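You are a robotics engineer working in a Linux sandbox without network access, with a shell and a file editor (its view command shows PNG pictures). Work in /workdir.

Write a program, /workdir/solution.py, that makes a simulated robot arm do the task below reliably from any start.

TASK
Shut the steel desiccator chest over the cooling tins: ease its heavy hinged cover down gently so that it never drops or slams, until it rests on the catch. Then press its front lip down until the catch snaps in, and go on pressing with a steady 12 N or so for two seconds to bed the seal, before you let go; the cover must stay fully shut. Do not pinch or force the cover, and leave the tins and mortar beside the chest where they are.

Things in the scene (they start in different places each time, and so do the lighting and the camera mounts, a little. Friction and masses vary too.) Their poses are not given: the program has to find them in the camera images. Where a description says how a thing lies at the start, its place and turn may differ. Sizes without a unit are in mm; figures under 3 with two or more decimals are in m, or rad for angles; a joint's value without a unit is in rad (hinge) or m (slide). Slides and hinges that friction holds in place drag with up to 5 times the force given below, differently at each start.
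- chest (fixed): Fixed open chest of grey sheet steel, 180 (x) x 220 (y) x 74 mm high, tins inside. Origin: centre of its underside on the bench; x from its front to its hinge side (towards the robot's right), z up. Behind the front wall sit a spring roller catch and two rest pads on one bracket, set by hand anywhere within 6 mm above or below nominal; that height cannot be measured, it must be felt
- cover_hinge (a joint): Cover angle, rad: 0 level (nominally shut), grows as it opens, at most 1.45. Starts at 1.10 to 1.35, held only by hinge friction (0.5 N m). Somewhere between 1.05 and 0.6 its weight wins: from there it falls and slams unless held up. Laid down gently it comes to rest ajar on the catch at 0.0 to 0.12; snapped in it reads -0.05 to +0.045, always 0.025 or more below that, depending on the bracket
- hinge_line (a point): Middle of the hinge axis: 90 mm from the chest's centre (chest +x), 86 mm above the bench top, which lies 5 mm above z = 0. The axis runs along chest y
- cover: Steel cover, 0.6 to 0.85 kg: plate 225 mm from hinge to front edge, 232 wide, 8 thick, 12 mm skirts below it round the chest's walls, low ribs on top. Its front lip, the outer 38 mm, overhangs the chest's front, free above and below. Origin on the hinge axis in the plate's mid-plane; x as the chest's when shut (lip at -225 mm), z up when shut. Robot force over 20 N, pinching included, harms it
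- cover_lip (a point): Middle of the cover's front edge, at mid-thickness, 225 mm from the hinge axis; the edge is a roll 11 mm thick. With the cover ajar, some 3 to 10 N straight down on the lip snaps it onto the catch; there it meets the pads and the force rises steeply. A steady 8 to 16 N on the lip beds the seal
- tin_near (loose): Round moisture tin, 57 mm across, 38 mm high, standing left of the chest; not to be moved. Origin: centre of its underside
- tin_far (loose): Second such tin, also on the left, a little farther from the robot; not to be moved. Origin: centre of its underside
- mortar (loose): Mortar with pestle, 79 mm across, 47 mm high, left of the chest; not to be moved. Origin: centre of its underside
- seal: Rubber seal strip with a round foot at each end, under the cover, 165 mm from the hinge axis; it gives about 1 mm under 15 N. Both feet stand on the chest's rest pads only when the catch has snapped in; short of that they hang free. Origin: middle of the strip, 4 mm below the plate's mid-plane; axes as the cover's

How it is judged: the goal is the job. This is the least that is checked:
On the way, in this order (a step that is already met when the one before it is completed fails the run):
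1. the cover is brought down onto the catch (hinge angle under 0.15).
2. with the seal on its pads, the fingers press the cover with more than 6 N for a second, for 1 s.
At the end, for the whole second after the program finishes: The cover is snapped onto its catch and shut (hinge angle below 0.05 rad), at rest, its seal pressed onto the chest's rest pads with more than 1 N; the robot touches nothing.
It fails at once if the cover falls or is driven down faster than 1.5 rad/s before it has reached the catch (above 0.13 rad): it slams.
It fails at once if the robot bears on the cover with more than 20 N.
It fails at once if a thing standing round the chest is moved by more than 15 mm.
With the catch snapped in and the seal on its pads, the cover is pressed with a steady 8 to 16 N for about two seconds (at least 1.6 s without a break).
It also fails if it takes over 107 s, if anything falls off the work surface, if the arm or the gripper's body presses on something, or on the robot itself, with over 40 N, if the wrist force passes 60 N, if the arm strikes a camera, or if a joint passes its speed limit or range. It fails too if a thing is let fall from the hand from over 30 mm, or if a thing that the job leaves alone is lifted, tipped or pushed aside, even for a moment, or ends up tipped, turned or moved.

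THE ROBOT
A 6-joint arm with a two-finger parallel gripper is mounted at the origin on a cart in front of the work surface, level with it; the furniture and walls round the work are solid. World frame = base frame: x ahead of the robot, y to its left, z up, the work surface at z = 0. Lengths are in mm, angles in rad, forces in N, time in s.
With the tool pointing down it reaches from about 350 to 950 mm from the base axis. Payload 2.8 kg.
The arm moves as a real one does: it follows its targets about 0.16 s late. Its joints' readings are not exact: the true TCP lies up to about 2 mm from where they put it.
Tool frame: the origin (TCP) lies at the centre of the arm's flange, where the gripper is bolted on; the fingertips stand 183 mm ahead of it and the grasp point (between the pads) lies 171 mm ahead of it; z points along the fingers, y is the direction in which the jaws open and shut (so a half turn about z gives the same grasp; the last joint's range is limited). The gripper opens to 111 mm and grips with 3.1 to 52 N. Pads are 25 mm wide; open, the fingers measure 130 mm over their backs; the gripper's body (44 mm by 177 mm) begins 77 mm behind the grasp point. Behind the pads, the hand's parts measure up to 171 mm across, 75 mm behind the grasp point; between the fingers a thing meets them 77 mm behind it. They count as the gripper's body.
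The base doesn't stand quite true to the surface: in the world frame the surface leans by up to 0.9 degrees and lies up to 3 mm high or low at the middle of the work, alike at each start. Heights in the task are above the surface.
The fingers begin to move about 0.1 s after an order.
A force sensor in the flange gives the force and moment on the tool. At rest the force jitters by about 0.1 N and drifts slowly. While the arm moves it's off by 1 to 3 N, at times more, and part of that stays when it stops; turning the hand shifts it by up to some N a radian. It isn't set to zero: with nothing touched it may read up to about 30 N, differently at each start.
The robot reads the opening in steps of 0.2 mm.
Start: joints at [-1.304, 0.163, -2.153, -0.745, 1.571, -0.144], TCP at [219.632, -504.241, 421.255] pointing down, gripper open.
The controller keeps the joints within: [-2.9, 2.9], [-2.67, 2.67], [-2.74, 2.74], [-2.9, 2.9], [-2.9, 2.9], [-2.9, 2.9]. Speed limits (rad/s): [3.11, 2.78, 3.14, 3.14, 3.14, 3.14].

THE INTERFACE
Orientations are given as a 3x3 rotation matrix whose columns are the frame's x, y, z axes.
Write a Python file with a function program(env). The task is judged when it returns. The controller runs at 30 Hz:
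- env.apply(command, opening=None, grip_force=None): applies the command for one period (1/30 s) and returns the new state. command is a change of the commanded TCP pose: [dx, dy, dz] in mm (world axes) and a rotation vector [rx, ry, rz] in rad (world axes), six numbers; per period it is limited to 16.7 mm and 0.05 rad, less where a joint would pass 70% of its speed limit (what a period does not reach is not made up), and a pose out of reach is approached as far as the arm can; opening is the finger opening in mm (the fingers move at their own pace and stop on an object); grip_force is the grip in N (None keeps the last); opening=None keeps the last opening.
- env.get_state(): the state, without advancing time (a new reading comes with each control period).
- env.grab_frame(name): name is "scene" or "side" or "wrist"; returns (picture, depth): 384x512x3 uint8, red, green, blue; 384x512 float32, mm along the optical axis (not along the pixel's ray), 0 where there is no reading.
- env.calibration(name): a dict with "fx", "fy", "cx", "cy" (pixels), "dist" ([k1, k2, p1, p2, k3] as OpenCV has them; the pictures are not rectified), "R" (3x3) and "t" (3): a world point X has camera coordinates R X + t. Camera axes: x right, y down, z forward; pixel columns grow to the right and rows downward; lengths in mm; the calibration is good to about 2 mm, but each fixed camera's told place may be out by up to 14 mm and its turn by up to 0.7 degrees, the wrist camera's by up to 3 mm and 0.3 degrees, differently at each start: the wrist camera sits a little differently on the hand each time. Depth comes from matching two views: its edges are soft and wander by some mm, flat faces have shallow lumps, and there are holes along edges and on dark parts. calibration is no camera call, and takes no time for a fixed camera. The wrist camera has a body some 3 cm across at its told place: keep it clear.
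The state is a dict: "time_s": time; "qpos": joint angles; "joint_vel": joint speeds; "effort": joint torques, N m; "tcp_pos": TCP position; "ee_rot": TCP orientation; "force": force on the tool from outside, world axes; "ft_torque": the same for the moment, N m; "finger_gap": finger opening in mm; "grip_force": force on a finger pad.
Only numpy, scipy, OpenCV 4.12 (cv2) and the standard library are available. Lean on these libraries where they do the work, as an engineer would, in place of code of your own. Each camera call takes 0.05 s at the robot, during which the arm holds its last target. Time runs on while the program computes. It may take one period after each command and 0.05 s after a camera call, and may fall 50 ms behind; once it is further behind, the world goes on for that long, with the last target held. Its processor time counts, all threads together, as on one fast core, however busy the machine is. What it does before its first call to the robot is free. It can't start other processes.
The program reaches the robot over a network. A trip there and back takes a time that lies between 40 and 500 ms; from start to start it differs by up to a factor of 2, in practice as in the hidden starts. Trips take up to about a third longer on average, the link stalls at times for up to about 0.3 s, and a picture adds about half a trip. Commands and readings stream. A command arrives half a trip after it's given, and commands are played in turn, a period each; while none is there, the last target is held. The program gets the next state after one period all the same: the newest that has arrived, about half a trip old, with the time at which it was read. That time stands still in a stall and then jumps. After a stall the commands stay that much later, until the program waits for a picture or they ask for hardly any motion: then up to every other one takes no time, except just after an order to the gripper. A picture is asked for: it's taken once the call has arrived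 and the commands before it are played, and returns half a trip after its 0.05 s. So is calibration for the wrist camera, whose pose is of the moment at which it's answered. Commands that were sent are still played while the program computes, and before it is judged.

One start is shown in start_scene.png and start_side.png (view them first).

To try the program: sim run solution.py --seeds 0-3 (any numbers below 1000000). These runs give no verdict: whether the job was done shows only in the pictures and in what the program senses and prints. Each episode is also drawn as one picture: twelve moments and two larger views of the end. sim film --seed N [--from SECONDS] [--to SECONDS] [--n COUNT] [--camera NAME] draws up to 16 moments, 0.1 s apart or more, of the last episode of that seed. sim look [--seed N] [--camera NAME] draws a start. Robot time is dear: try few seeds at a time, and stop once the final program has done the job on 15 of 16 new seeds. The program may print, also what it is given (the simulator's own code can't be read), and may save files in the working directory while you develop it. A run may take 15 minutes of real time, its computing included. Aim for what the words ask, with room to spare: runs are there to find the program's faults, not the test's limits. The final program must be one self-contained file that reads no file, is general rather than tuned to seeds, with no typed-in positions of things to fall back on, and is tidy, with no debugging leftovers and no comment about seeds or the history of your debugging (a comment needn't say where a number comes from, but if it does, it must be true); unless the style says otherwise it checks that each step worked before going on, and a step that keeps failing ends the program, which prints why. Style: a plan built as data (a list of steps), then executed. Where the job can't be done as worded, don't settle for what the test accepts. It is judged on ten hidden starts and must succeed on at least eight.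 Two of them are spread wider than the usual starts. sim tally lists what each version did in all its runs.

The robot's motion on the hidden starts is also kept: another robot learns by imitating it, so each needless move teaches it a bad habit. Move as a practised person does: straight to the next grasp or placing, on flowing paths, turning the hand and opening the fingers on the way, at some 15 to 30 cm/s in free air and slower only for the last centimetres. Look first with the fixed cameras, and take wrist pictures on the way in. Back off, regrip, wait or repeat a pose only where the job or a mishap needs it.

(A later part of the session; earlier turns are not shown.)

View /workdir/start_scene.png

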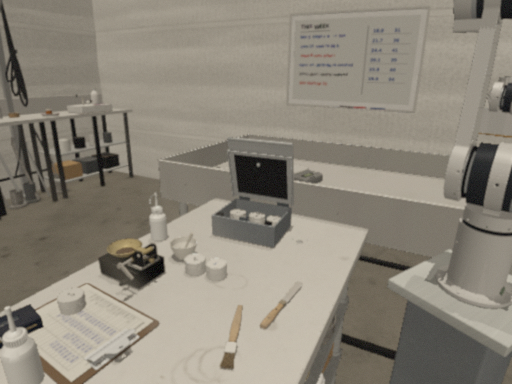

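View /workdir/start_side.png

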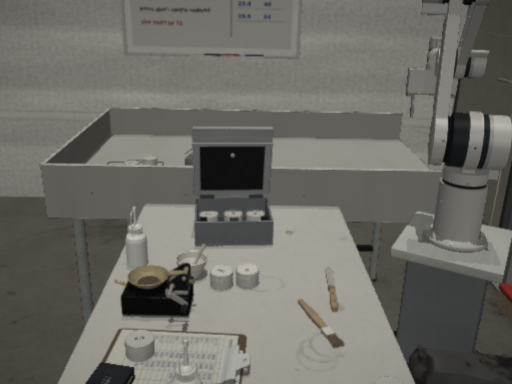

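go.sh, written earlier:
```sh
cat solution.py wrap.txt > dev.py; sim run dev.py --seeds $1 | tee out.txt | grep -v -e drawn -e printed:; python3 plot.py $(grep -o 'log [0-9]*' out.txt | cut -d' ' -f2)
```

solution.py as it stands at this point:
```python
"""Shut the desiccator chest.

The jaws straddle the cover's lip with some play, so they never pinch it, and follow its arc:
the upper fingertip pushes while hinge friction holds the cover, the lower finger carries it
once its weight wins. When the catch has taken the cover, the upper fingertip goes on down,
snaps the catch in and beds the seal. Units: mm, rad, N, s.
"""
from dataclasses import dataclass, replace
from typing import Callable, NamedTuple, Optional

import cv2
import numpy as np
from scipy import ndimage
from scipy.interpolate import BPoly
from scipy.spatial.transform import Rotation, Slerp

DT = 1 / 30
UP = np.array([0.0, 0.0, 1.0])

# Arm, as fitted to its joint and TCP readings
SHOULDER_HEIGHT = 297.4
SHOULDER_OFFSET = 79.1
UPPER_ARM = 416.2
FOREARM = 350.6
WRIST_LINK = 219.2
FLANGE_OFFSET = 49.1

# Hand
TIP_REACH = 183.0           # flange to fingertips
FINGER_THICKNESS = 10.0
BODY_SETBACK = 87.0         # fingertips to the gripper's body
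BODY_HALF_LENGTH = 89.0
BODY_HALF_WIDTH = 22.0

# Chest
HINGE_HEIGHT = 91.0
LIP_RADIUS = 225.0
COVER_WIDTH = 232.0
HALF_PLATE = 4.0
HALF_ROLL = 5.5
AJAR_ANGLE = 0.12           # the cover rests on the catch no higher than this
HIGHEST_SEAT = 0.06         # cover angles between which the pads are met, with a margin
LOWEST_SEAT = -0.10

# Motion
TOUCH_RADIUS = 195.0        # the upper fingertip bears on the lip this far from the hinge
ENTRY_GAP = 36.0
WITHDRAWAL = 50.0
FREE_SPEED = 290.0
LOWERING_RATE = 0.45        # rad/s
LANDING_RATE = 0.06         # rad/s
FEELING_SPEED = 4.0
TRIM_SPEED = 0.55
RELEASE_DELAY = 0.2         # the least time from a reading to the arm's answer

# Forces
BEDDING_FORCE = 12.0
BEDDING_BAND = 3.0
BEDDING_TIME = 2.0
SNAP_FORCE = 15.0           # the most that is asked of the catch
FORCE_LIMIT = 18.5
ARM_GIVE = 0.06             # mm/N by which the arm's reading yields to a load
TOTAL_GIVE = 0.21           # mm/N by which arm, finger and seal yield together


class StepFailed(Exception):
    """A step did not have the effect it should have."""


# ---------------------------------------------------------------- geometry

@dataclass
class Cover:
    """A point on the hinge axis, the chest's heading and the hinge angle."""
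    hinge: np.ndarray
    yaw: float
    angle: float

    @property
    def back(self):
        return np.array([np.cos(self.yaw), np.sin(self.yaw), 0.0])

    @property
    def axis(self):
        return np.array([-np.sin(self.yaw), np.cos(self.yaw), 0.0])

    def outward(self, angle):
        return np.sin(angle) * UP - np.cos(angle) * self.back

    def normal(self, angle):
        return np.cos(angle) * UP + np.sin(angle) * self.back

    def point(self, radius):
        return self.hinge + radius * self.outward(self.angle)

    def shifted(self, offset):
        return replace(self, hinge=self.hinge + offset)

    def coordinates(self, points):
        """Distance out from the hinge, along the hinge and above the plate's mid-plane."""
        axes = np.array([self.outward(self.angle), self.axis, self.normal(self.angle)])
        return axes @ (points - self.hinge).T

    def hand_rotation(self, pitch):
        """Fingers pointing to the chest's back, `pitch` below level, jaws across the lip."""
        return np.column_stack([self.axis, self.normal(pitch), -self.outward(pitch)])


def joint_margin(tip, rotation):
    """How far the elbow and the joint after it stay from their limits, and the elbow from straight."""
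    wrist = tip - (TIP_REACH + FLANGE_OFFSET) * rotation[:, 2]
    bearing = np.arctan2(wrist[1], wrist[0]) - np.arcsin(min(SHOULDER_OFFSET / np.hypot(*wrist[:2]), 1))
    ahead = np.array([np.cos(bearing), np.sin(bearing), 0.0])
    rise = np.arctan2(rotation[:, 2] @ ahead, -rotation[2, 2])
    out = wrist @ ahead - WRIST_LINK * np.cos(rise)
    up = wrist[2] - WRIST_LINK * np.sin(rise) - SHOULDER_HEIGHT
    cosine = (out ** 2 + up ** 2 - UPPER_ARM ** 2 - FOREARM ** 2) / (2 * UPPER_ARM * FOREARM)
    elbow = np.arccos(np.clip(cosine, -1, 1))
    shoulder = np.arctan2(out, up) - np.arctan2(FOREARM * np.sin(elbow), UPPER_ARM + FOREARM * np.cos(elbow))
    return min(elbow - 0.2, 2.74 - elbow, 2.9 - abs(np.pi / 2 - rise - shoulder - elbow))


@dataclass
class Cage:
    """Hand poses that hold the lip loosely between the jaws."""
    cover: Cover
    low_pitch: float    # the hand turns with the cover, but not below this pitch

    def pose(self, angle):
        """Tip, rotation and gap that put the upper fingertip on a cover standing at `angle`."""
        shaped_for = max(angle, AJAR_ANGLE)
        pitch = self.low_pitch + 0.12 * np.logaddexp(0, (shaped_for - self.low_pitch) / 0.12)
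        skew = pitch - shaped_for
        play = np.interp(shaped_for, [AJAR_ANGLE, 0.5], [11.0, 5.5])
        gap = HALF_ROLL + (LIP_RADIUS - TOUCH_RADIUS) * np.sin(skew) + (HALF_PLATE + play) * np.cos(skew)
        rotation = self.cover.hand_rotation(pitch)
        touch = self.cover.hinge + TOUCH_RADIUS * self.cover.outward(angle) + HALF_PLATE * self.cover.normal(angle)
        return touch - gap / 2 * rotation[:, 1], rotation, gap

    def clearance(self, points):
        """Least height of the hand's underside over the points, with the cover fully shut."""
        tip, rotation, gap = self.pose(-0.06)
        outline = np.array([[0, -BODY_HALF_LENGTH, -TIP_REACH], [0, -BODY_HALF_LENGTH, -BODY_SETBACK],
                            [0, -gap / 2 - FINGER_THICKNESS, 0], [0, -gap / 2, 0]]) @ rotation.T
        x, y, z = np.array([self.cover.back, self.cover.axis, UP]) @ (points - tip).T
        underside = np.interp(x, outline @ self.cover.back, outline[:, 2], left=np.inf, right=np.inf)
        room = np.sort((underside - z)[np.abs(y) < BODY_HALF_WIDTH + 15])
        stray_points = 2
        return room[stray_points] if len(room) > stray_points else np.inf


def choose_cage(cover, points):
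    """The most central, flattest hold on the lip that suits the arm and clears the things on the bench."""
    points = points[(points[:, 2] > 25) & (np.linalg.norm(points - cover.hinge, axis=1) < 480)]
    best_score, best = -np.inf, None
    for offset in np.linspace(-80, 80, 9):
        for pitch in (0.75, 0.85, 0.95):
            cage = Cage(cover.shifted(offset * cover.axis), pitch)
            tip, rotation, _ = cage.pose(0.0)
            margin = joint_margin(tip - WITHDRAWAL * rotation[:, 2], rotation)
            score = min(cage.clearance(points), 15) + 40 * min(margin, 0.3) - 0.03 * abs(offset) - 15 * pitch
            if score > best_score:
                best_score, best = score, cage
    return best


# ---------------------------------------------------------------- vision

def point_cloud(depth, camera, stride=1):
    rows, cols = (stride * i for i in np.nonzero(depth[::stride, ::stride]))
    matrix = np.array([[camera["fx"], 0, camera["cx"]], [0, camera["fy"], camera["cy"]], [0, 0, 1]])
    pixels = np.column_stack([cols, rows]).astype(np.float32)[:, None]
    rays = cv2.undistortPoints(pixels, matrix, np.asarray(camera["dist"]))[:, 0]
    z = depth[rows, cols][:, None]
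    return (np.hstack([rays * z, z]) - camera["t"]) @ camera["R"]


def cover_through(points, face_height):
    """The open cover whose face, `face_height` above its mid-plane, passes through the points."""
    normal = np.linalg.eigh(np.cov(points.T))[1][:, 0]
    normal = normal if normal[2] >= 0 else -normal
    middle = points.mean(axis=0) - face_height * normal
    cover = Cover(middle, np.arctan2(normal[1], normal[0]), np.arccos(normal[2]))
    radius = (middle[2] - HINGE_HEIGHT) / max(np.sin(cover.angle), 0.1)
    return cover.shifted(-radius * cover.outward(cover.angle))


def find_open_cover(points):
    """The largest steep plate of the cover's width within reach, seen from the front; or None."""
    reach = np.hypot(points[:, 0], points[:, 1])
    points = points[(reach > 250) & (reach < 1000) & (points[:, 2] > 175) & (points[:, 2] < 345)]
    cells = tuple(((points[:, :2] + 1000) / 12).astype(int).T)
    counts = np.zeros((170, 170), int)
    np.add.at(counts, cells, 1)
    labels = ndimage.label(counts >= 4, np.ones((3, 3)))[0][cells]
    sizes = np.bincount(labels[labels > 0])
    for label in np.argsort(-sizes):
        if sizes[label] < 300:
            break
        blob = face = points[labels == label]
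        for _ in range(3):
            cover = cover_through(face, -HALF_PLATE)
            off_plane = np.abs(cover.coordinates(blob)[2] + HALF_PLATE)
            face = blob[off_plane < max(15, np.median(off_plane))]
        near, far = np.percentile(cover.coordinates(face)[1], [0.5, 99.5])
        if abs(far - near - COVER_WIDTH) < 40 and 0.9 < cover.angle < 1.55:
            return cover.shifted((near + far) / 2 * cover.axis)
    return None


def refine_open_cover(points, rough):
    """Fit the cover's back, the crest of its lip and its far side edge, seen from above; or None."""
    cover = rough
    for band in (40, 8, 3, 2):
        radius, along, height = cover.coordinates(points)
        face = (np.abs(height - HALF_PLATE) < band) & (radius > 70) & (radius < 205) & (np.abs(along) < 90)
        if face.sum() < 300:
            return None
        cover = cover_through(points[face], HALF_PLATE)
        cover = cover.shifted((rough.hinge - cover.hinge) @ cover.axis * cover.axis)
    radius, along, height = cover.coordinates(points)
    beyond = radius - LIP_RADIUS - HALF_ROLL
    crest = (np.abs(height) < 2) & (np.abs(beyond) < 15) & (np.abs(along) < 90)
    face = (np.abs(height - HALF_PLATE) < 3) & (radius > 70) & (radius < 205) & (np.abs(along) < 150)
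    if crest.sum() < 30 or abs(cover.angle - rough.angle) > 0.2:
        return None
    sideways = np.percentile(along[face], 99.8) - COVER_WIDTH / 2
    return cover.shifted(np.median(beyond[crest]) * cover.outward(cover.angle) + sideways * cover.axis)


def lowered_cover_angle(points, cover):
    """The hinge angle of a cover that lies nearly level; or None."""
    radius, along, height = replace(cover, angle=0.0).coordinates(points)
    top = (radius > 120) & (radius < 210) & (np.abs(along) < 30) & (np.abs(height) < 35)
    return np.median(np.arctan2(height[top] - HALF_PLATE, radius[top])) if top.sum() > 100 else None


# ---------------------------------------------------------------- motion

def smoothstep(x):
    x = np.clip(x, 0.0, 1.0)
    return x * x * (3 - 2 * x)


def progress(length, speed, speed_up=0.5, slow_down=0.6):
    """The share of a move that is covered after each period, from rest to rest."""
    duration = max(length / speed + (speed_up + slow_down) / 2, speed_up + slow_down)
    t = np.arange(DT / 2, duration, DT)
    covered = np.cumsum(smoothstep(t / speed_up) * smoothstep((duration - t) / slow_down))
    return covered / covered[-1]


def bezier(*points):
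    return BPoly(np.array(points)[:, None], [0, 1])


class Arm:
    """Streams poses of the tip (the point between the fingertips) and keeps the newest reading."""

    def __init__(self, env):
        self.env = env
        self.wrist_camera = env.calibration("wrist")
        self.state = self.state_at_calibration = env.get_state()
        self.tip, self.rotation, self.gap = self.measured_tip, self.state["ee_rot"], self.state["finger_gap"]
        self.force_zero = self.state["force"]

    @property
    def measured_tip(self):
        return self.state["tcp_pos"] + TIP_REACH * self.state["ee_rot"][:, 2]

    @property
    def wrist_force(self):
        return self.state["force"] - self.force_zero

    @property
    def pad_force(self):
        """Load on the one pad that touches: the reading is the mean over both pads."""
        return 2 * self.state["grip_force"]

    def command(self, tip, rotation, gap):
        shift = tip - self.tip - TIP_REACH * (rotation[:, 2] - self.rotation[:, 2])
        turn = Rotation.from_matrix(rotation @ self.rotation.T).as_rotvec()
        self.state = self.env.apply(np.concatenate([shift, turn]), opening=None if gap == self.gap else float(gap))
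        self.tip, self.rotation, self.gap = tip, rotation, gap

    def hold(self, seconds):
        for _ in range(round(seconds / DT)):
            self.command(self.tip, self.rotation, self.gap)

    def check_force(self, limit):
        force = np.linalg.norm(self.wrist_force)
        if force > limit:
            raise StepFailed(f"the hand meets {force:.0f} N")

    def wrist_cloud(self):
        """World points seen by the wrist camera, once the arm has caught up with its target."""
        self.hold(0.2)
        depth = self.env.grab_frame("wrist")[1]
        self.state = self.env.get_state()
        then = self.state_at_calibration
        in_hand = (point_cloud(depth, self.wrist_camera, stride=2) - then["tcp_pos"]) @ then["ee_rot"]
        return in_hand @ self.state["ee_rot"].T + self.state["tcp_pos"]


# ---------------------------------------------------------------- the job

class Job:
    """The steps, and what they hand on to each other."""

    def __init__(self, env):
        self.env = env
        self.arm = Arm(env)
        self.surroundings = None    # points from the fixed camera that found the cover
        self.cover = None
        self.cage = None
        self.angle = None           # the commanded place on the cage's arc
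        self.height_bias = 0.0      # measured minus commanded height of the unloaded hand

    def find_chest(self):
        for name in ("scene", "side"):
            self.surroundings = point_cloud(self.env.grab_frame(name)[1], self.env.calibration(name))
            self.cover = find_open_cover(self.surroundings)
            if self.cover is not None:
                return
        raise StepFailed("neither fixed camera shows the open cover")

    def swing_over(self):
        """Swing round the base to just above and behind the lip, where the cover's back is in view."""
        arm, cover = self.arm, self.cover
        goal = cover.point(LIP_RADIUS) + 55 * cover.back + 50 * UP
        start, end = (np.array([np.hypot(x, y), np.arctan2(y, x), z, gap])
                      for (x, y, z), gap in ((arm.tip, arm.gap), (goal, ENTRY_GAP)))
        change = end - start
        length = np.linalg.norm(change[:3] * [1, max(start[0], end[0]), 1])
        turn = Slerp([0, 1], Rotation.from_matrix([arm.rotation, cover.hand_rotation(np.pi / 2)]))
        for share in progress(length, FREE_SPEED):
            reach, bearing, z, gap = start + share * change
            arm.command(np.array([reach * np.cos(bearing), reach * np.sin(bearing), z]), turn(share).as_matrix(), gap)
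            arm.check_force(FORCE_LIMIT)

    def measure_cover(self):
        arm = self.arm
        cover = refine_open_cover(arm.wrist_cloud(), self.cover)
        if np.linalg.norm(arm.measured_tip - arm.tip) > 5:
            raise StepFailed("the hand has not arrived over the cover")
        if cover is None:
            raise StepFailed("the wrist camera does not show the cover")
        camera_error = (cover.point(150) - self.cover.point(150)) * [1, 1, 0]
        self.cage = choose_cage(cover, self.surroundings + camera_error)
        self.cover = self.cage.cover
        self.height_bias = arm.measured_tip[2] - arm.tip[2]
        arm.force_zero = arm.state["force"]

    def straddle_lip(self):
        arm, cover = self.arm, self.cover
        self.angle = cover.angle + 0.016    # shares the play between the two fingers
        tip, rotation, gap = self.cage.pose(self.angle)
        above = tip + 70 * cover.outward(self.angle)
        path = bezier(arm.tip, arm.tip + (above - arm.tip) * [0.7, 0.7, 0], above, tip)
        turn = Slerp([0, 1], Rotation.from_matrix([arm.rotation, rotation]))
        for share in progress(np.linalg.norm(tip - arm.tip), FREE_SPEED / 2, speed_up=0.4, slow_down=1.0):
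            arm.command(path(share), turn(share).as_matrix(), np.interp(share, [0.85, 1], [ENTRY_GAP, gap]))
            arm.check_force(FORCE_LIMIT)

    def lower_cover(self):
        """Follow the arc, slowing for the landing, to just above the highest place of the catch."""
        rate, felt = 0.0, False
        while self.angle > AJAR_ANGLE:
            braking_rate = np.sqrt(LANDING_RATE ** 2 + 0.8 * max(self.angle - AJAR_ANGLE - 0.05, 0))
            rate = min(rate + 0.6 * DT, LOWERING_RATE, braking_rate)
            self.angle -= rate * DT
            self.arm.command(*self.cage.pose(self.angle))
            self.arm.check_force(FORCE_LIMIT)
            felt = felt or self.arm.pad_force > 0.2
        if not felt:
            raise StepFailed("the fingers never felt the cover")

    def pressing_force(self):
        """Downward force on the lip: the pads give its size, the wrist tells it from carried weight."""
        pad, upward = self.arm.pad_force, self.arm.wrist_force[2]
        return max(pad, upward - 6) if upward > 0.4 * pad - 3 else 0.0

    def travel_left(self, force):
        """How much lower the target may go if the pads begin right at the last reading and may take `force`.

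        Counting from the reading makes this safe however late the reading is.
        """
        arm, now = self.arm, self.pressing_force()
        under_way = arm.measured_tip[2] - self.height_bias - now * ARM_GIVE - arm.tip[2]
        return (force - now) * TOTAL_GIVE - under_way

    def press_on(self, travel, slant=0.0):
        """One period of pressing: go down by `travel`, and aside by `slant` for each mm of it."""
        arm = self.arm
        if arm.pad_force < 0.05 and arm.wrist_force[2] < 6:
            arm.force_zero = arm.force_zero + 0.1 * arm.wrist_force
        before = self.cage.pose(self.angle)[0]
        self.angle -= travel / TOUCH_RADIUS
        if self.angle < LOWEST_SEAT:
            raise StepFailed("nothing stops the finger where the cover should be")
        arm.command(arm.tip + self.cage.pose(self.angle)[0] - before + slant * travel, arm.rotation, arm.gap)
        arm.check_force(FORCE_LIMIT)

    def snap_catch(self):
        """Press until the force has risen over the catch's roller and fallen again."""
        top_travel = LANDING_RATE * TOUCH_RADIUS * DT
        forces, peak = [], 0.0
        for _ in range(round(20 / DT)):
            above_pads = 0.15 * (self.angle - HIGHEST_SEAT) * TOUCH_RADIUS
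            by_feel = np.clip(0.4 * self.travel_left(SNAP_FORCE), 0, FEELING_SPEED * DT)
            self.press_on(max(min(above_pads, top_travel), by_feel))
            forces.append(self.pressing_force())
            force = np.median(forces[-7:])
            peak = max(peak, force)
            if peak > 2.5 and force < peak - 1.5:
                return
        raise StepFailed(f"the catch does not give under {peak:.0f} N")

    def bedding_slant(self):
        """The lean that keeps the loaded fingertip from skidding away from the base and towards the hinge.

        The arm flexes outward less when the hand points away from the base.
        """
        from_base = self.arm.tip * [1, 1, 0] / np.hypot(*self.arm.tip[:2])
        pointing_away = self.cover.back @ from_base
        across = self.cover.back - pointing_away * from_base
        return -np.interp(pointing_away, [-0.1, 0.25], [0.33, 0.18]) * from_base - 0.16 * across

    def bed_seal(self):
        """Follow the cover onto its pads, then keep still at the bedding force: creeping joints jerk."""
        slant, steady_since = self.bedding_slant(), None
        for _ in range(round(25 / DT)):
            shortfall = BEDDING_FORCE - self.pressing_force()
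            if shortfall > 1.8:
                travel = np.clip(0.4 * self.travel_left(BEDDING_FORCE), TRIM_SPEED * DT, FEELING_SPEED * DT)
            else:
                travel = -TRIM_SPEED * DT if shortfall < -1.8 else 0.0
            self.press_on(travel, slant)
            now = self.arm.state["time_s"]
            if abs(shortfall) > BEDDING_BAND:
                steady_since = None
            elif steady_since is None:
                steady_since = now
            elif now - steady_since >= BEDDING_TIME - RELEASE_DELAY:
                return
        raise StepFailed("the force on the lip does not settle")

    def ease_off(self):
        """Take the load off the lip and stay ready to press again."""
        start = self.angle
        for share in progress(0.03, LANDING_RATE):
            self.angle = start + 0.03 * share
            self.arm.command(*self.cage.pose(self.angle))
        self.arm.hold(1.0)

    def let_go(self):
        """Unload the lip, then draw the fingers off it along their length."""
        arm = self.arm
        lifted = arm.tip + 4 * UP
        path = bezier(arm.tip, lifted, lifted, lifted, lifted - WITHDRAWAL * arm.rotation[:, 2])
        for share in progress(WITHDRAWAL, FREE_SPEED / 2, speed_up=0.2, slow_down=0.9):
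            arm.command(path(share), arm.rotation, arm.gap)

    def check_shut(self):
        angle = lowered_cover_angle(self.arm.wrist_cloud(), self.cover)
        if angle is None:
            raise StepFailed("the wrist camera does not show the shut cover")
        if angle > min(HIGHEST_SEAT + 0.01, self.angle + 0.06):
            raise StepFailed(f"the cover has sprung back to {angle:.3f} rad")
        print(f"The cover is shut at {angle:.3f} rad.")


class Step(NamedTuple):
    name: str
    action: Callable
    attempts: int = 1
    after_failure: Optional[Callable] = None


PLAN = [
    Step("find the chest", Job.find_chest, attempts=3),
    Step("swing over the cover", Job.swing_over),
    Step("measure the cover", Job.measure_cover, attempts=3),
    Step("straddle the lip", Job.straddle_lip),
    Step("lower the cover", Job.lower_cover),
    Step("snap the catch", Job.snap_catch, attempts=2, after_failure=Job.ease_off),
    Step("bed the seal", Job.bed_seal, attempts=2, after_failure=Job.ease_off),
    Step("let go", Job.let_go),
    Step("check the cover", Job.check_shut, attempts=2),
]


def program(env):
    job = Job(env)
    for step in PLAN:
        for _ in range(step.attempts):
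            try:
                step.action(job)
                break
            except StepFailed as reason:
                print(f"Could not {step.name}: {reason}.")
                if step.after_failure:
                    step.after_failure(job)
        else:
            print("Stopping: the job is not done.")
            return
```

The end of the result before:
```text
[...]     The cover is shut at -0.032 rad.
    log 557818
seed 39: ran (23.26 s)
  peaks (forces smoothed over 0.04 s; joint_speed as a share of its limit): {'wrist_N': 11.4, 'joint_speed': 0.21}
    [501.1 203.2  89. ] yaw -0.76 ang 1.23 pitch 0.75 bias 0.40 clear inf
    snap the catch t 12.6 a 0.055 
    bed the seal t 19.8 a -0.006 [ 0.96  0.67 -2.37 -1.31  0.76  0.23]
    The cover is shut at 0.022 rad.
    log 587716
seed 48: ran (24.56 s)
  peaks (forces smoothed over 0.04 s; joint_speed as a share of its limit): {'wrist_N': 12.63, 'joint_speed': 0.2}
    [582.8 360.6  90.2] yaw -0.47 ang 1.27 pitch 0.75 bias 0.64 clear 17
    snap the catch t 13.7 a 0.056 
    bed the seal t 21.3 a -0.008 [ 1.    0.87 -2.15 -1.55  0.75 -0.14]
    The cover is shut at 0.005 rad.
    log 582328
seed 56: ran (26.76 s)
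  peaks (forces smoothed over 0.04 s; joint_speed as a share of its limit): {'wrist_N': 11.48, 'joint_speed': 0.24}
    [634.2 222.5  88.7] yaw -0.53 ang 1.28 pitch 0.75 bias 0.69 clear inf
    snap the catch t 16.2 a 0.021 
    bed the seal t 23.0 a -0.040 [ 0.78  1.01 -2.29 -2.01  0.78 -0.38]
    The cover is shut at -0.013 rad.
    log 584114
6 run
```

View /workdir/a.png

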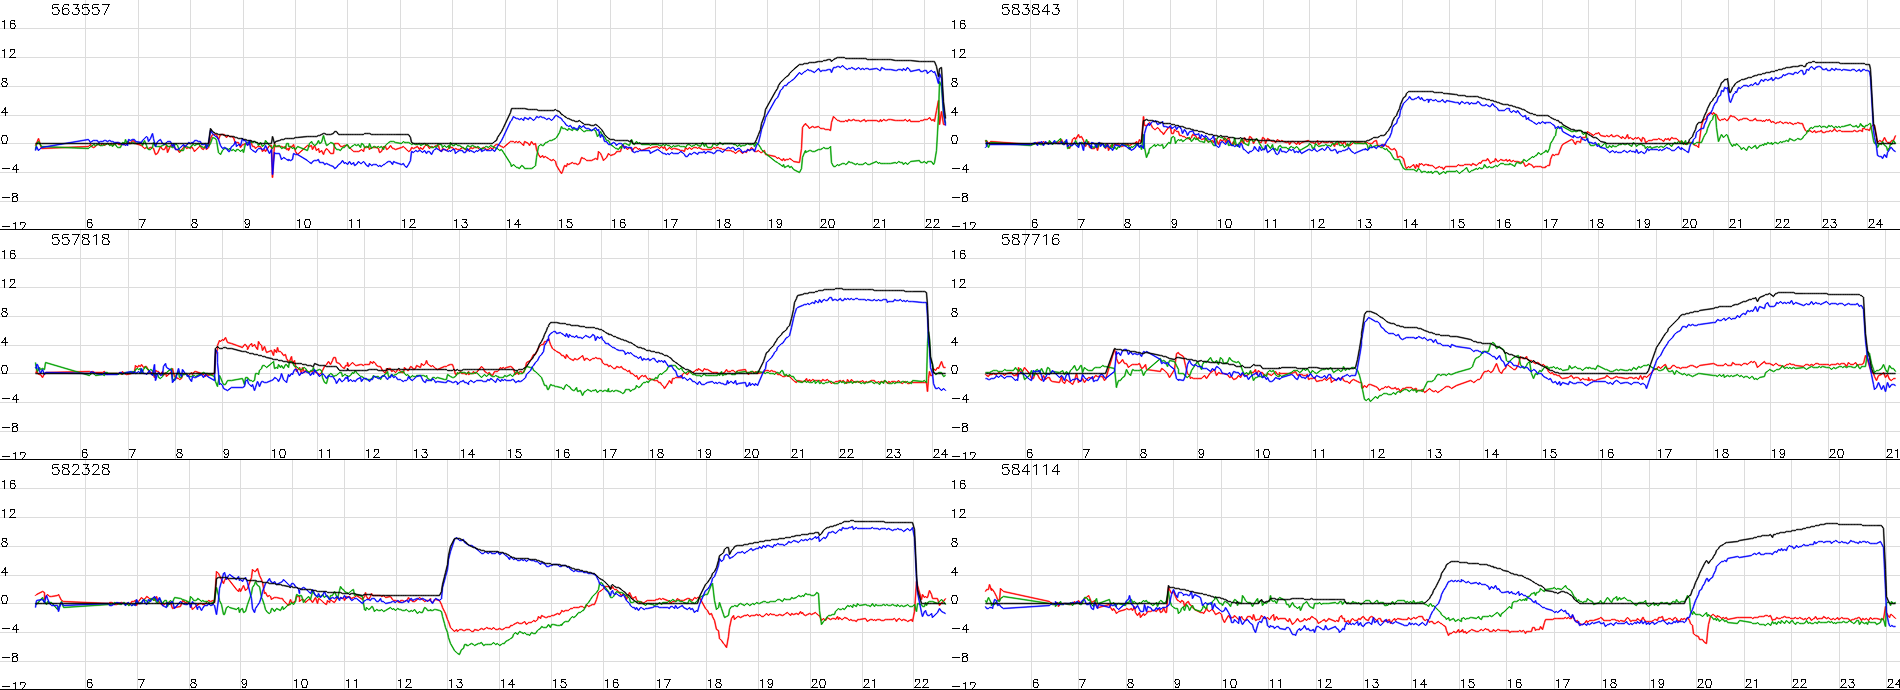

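```bash
cd /workdir; head -5 ed.py > ed3.py; cat >> ed3.py <<'E'
rep('if shortfall > 1.8:','if shortfall > BEDDING_REACHED:')
rep('''            elif steady_since is None:
                steady_since = now
''','''            elif steady_since is None:
                steady_since = now if shortfall <= BEDDING_REACHED else None
''')
rep('BEDDING_BAND = 3.0\n','BEDDING_REACHED = 1.4       # the hold begins this close to the bedding force\nBEDDING_BAND = 3.0          # and begins anew if the force strays farther than this\n')
rep('peak > 2.5','peak > 2.8')
rep('lifted = arm.tip + 4 * UP','lifted = arm.tip + 4 * (UP - self.bedding_slant())')
rep('speed_up=0.2, slow_down=0.9','speed_up=0.5, slow_down=0.7')
open('solution.py','w').write(s)
E
grep -q BEDDING_REACHED solution.py || python3 ed3.py; sh go.sh 100-107; cp out.txt out1.txt
```

View /workdir/a.png

```text
seed 100: ran (24.49 s)
  peaks (forces smoothed over 0.04 s; joint_speed as a share of its limit): {'wrist_N': 13.04, 'joint_speed': 0.17}
    [519.2 178.1  89.7] yaw -1.16 ang 1.29 pitch 0.75 bias 0.33 clear 14
    snap the catch t 13.3 a 0.043 
    bed the seal t 21.2 a -0.018 [ 0.84  0.65 -1.96 -0.63  0.84  0.58]
    The cover is shut at 0.007 rad.
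    log 558683
seed 101: ran (27.43 s)
  peaks (forces smoothed over 0.04 s; joint_speed as a share of its limit): {'wrist_N': 11.95, 'joint_speed': 0.16}
    [610.8 208.7  89.5] yaw -0.97 ang 1.30 pitch 0.75 bias 0.72 clear 41
    snap the catch t 15.1 a 0.040 
    bed the seal t 23.8 a -0.023 [ 0.8   0.76 -1.95 -0.94  0.77  0.29]
    The cover is shut at 0.011 rad.
    log 588945
seed 102: ran (25.98 s)
  peaks (forces smoothed over 0.04 s; joint_speed as a share of its limit): {'wrist_N': 12.47, 'joint_speed': 0.17}
    [494.1 194.6  86.8] yaw -0.88 ang 1.24 pitch 0.75 bias 0.44 clear inf
    snap the catch t 15.7 a 0.009 
    bed the seal t 22.3 a -0.045 [ 0.95  0.65 -2.28 -1.11  0.78  0.36]
    The cover is shut at -0.028 rad.
    log 588884
seed 103: ran (25.46 s)
  peaks (forces smoothed over 0.04 s; joint_speed as a share of its limit): {'wrist_N': 12.67, 'joint_speed': 0.18}
    [559.8 144.8  88.8] yaw -0.96 ang 1.20 pitch 0.75 bias 0.42 clear 67
    snap the catch t 15.4 a 0.002 
    bed the seal t 21.9 a -0.050 [ 0.79  0.71 -2.22 -1.19  0.77  0.25]
    The cover is shut at -0.022 rad.
    log 574391
seed 104: ran (25.75 s)
  peaks (forces smoothed over 0.04 s; joint_speed as a share of its limit): {'wrist_N': 11.27, 'joint_speed': 0.13}
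    [656.  208.8  90.2] yaw -1.47 ang 1.22 pitch 0.75 bias 0.66 clear 74
    snap the catch t 16.1 a -0.001 
    bed the seal t 22.3 a -0.055 [ 0.66  1.01 -1.09 -0.02  0.9   0.75]
    The cover is shut at -0.031 rad.
    log 582252
seed 105: ran (25.53 s)
  peaks (forces smoothed over 0.04 s; joint_speed as a share of its limit): {'wrist_N': 12.38, 'joint_speed': 0.16}
    [595.2 326.2  90.6] yaw -0.87 ang 1.15 pitch 0.95 bias 0.78 clear 19
    snap the catch t 14.5 a 0.039 
    bed the seal t 22.0 a -0.022 [ 0.9   0.76 -1.83 -0.89  0.96  0.24]
    The cover is shut at 0.013 rad.
    log 574029
seed 106: ran (26.18 s)
  peaks (forces smoothed over 0.04 s; joint_speed as a share of its limit): {'wrist_N': 12.79, 'joint_speed': 0.15}
    [534.2 261.   90.5] yaw -1.14 ang 1.10 pitch 0.95 bias 0.73 clear 19
    snap the catch t 15.8 a 0.037 
    bed the seal t 22.8 a -0.021 [ 0.86  0.7  -1.8  -0.65  1.01  0.52]
    The cover is shut at 0.004 rad.
    log 567059
seed 107: ran (24.52 s)
  peaks (forces smoothed over 0.04 s; joint_speed as a share of its limit): {'wrist_N': 12.55, 'joint_speed': 0.16}
    [519.5 210.8  88.5] yaw -1.15 ang 1.32 pitch 0.75 bias 0.50 clear 16
    snap the catch t 12.6 a 0.060 
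    bed the seal t 21.0 a 0.000 [ 0.87  0.68 -1.86 -0.53  0.85  0.62]
    The cover is shut at 0.025 rad.
    log 566878
8 run
```

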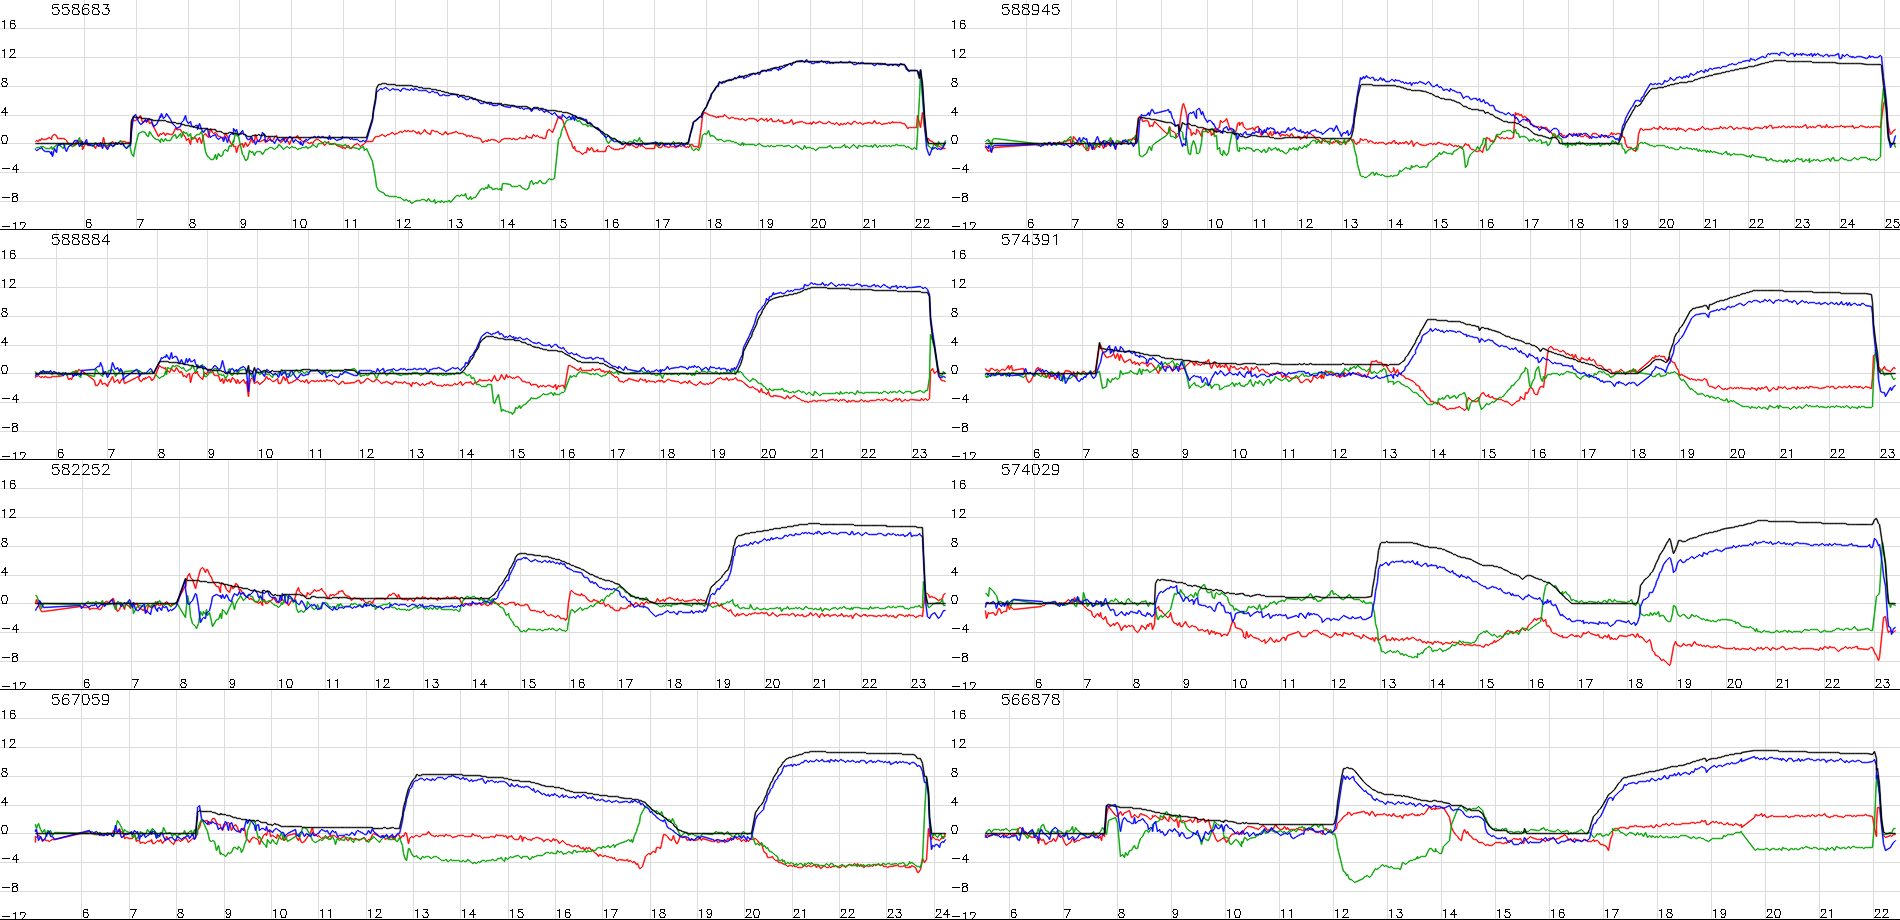

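```bash
cd /workdir; sim run solution.py --seeds 108-115 | tee out2.txt | grep -v -e printed: -e drawn; cp $(grep 'seed 105 drawn' out1.txt | awk '{print $NF}') a.png; python3 -c "
import cv2,numpy as np,re
f=re.findall(r'picture: (\S+)',open('out1.txt').read()+open('out2.txt').read());I=[]
for p in f:
    m=cv2.imread(p);I.append(cv2.resize(np.hstack([m[70:190,50:190],m[520:640,950:1090]]),None,fx=1.6,fy=1.6,interpolation=cv2.INTER_CUBIC))
cv2.imwrite('b.png',np.vstack([np.hstack(I[k:k+4]) for k in range(0,16,4)]))"; sim tally
```

View /workdir/a.png

View /workdir/b.png

```text
seed 108: ran (24.16 s)
  peaks (forces smoothed over 0.04 s; joint_speed as a share of its limit): {'wrist_N': 11.17, 'joint_speed': 0.16}
    The cover is shut at 0.012 rad.
seed 109: ran (28.72 s)
  peaks (forces smoothed over 0.04 s; joint_speed as a share of its limit): {'wrist_N': 12.4, 'joint_speed': 0.18}
    The cover is shut at -0.010 rad.
seed 110: ran (27.71 s)
  peaks (forces smoothed over 0.04 s; joint_speed as a share of its limit): {'wrist_N': 13.09, 'joint_speed': 0.2}
    The cover is shut at -0.008 rad.
seed 111: ran (24.55 s)
  peaks (forces smoothed over 0.04 s; joint_speed as a share of its limit): {'wrist_N': 12.32, 'joint_speed': 0.16}
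    The cover is shut at -0.015 rad.
seed 112: ran (27.76 s)
  peaks (forces smoothed over 0.04 s; joint_speed as a share of its limit): {'wrist_N': 12.2, 'joint_speed': 0.16}
    The cover is shut at -0.001 rad.
seed 113: ran (25.97 s)
  peaks (forces smoothed over 0.04 s; joint_speed as a share of its limit): {'wrist_N': 11.61, 'joint_speed': 0.28}
    The cover is shut at -0.010 rad.
seed 114: ran (25.28 s)
  peaks (forces smoothed over 0.04 s; joint_speed as a share of its limit): {'wrist_N': 11.94, 'joint_speed': 0.21}
    The cover is shut at -0.008 rad.
seed 115: ran (27.69 s)
  peaks (forces smoothed over 0.04 s; joint_speed as a share of its limit): {'wrist_N': 15.18, 'joint_speed': 0.18}
    The cover is shut at -0.032 rad.
8 run
version 1, cap.py: 6 runs, on seeds 0-5; peak wrist force 0 N, highest fall 0 mm, largest shift of a thing to be left alone 0 mm
version 2, ex1.py: 3 runs, on seeds 2-4; peak wrist force 2 N, highest fall 0 mm, largest shift of a thing to be left alone 0 mm
version 3, dev.py: 2 runs, on seeds 2-3; peak wrist force 24 N, highest fall 0 mm, largest shift of a thing to be left alone 0 mm
version 4, dev.py: 3 runs, on seeds 2-4; peak wrist force 14 N, highest fall 0 mm, largest shift of a thing to be left alone 0 mm
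version 5, dev.py: 6 runs, on seeds 3,11,27,39,48,56; peak wrist force 16 N, highest fall 0 mm, largest shift of a thing to be left alone 0 mm
version 6, dev.py: 6 runs, on seeds 2-3,15,39,48,56; peak wrist force 14 N, highest fall 0 mm, largest shift of a thing to be left alone 0 mm
version 7, dev.py: 8 runs, on seeds 100-107; peak wrist force 13 N, highest fall 0 mm, largest shift of a thing to be left alone 0 mm
version 8, solution.py as it stands: 8 runs, on seeds 108-115; peak wrist force 15 N, highest fall 0 mm, largest shift of a thing to be left alone 0 mm
```

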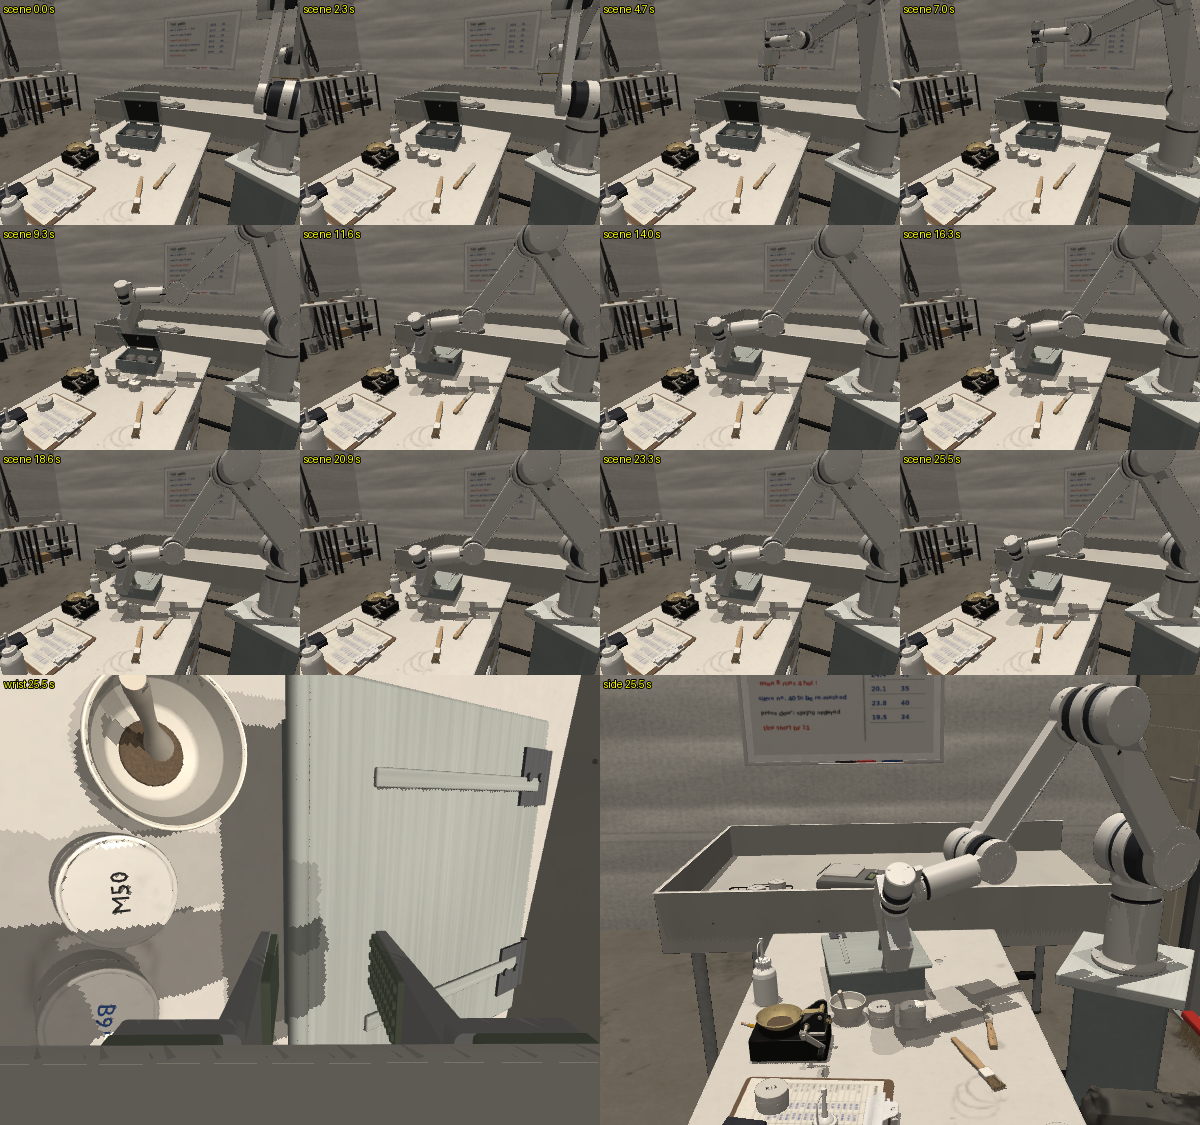

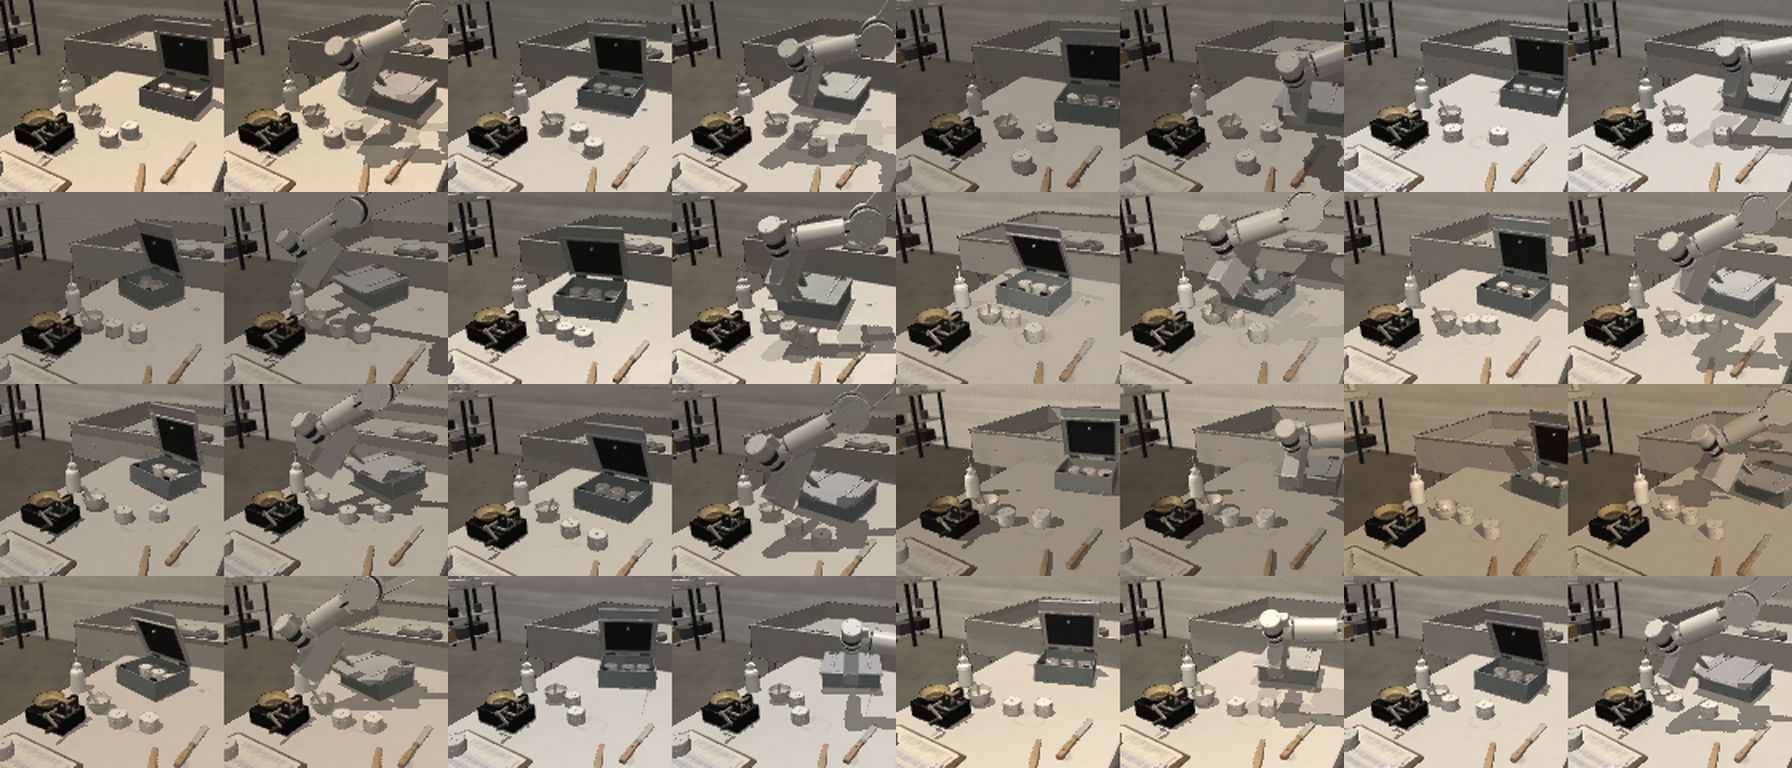

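```bash
cd /workdir; cat solution.py wrap.txt | cmp - dev.py && echo same-as-tested; python3 -m py_compile solution.py; grep -n -i -E 'seed|pickle|open\(|print|debug' solution.py; sim tally | tail -1; sed -n '/def pressing_force/,$p' solution.py
```

```text
same-as-tested
471:        print(f"The cover is shut at {angle:.3f} rad.")
502:                print(f"Could not {step.name}: {reason}.")
506:            print("Stopping: the job is not done.")
version 8, solution.py as it stands: 8 runs, on seeds 108-115; peak wrist force 15 N, highest fall 0 mm, largest shift of a thing to be left alone 0 mm
    def pressing_force(self):
        """Downward force on the lip: the pads give its size, the wrist tells it from carried weight."""
        pad, upward = self.arm.pad_force, self.arm.wrist_force[2]
        return max(pad, upward - 6) if upward > 0.4 * pad - 3 else 0.0

    def travel_left(self, force):
        """How much lower the target may go if the pads begin right at the last reading and may take `force`.

        Counting from the reading makes this safe however late the reading is.
        """
        arm, now = self.arm, self.pressing_force()
        under_way = arm.measured_tip[2] - self.height_bias - now * ARM_GIVE - arm.tip[2]
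        return (force - now) * TOTAL_GIVE - under_way

    def press_on(self, travel, slant=0.0):
        """One period of pressing: go down by `travel`, and aside by `slant` for each mm of it."""
        arm = self.arm
        if arm.pad_force < 0.05 and arm.wrist_force[2] < 6:
            arm.force_zero = arm.force_zero + 0.1 * arm.wrist_force
        before = self.cage.pose(self.angle)[0]
        self.angle -= travel / TOUCH_RADIUS
        if self.angle < LOWEST_SEAT:
            raise StepFailed("nothing stops the finger where the cover should be")
        arm.command(arm.tip + self.cage.pose(self.angle)[0] - before + slant * travel, arm.rotation, arm.gap)
        arm.check_force(FORCE_LIMIT)

    def snap_catch(self):
        """Press until the force has risen over the catch's roller and fallen again."""
        top_travel = LANDING_RATE * TOUCH_RADIUS * DT
        forces, peak = [], 0.0
        for _ in range(round(20 / DT)):
            above_pads = 0.15 * (self.angle - HIGHEST_SEAT) * TOUCH_RADIUS
            by_feel = np.clip(0.4 * self.travel_left(SNAP_FORCE), 0, FEELING_SPEED * DT)
            self.press_on(max(min(above_pads, top_travel), by_feel))
            forces.append(self.pressing_force())
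            force = np.median(forces[-7:])
            peak = max(peak, force)
            if peak > 2.8 and force < peak - 1.5:
                return
        raise StepFailed(f"the catch does not give under {peak:.0f} N")

    def bedding_slant(self):
        """The lean that keeps the loaded fingertip from skidding away from the base and towards the hinge.

        The arm flexes outward less when the hand points away from the base.
        """
        from_base = self.arm.tip * [1, 1, 0] / np.hypot(*self.arm.tip[:2])
        pointing_away = self.cover.back @ from_base
        across = self.cover.back - pointing_away * from_base
        return -np.interp(pointing_away, [-0.1, 0.25], [0.33, 0.18]) * from_base - 0.16 * across

    def bed_seal(self):
        """Follow the cover onto its pads, then keep still at the bedding force: creeping joints jerk."""
        slant, steady_since = self.bedding_slant(), None
        for _ in range(round(25 / DT)):
            shortfall = BEDDING_FORCE - self.pressing_force()
            if shortfall > BEDDING_REACHED:
                travel = np.clip(0.4 * self.travel_left(BEDDING_FORCE), TRIM_SPEED * DT, FEELING_SPEED * DT)
            else:
                travel = -TRIM_SPEED * DT if shortfall < -1.8 else 0.0
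            self.press_on(travel, slant)
            now = self.arm.state["time_s"]
            if abs(shortfall) > BEDDING_BAND:
                steady_since = None
            elif steady_since is None:
                steady_since = now if shortfall <= BEDDING_REACHED else None
            elif now - steady_since >= BEDDING_TIME - RELEASE_DELAY:
                return
        raise StepFailed("the force on the lip does not settle")

    def ease_off(self):
        """Take the load off the lip and stay ready to press again."""
        start = self.angle
        for share in progress(0.03, LANDING_RATE):
            self.angle = start + 0.03 * share
            self.arm.command(*self.cage.pose(self.angle))
        self.arm.hold(1.0)

    def let_go(self):
        """Unload the lip, then draw the fingers off it along their length."""
        arm = self.arm
        lifted = arm.tip + 4 * (UP - self.bedding_slant())
        path = bezier(arm.tip, lifted, lifted, lifted, lifted - WITHDRAWAL * arm.rotation[:, 2])
        for share in progress(WITHDRAWAL, FREE_SPEED / 2, speed_up=0.5, slow_down=0.7):
            arm.command(path(share), arm.rotation, arm.gap)

    def check_shut(self):
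        angle = lowered_cover_angle(self.arm.wrist_cloud(), self.cover)
        if angle is None:
            raise StepFailed("the wrist camera does not show the shut cover")
        if angle > min(HIGHEST_SEAT + 0.01, self.angle + 0.06):
            raise StepFailed(f"the cover has sprung back to {angle:.3f} rad")
        print(f"The cover is shut at {angle:.3f} rad.")


class Step(NamedTuple):
    name: str
    action: Callable
    attempts: int = 1
    after_failure: Optional[Callable] = None


PLAN = [
    Step("find the chest", Job.find_chest, attempts=3),
    Step("swing over the cover", Job.swing_over),
    Step("measure the cover", Job.measure_cover, attempts=3),
    Step("straddle the lip", Job.straddle_lip),
    Step("lower the cover", Job.lower_cover),
    Step("snap the catch", Job.snap_catch, attempts=2, after_failure=Job.ease_off),
    Step("bed the seal", Job.bed_seal, attempts=2, after_failure=Job.ease_off),
    Step("let go", Job.let_go),
    Step("check the cover", Job.check_shut, attempts=2),
]


def program(env):
    job = Job(env)
    for step in PLAN:
        for _ in range(step.attempts):
            try:
                step.action(job)
                break
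            except StepFailed as reason:
                print(f"Could not {step.name}: {reason}.")
                if step.after_failure:
                    step.after_failure(job)
        else:
            print("Stopping: the job is not done.")
            return
```

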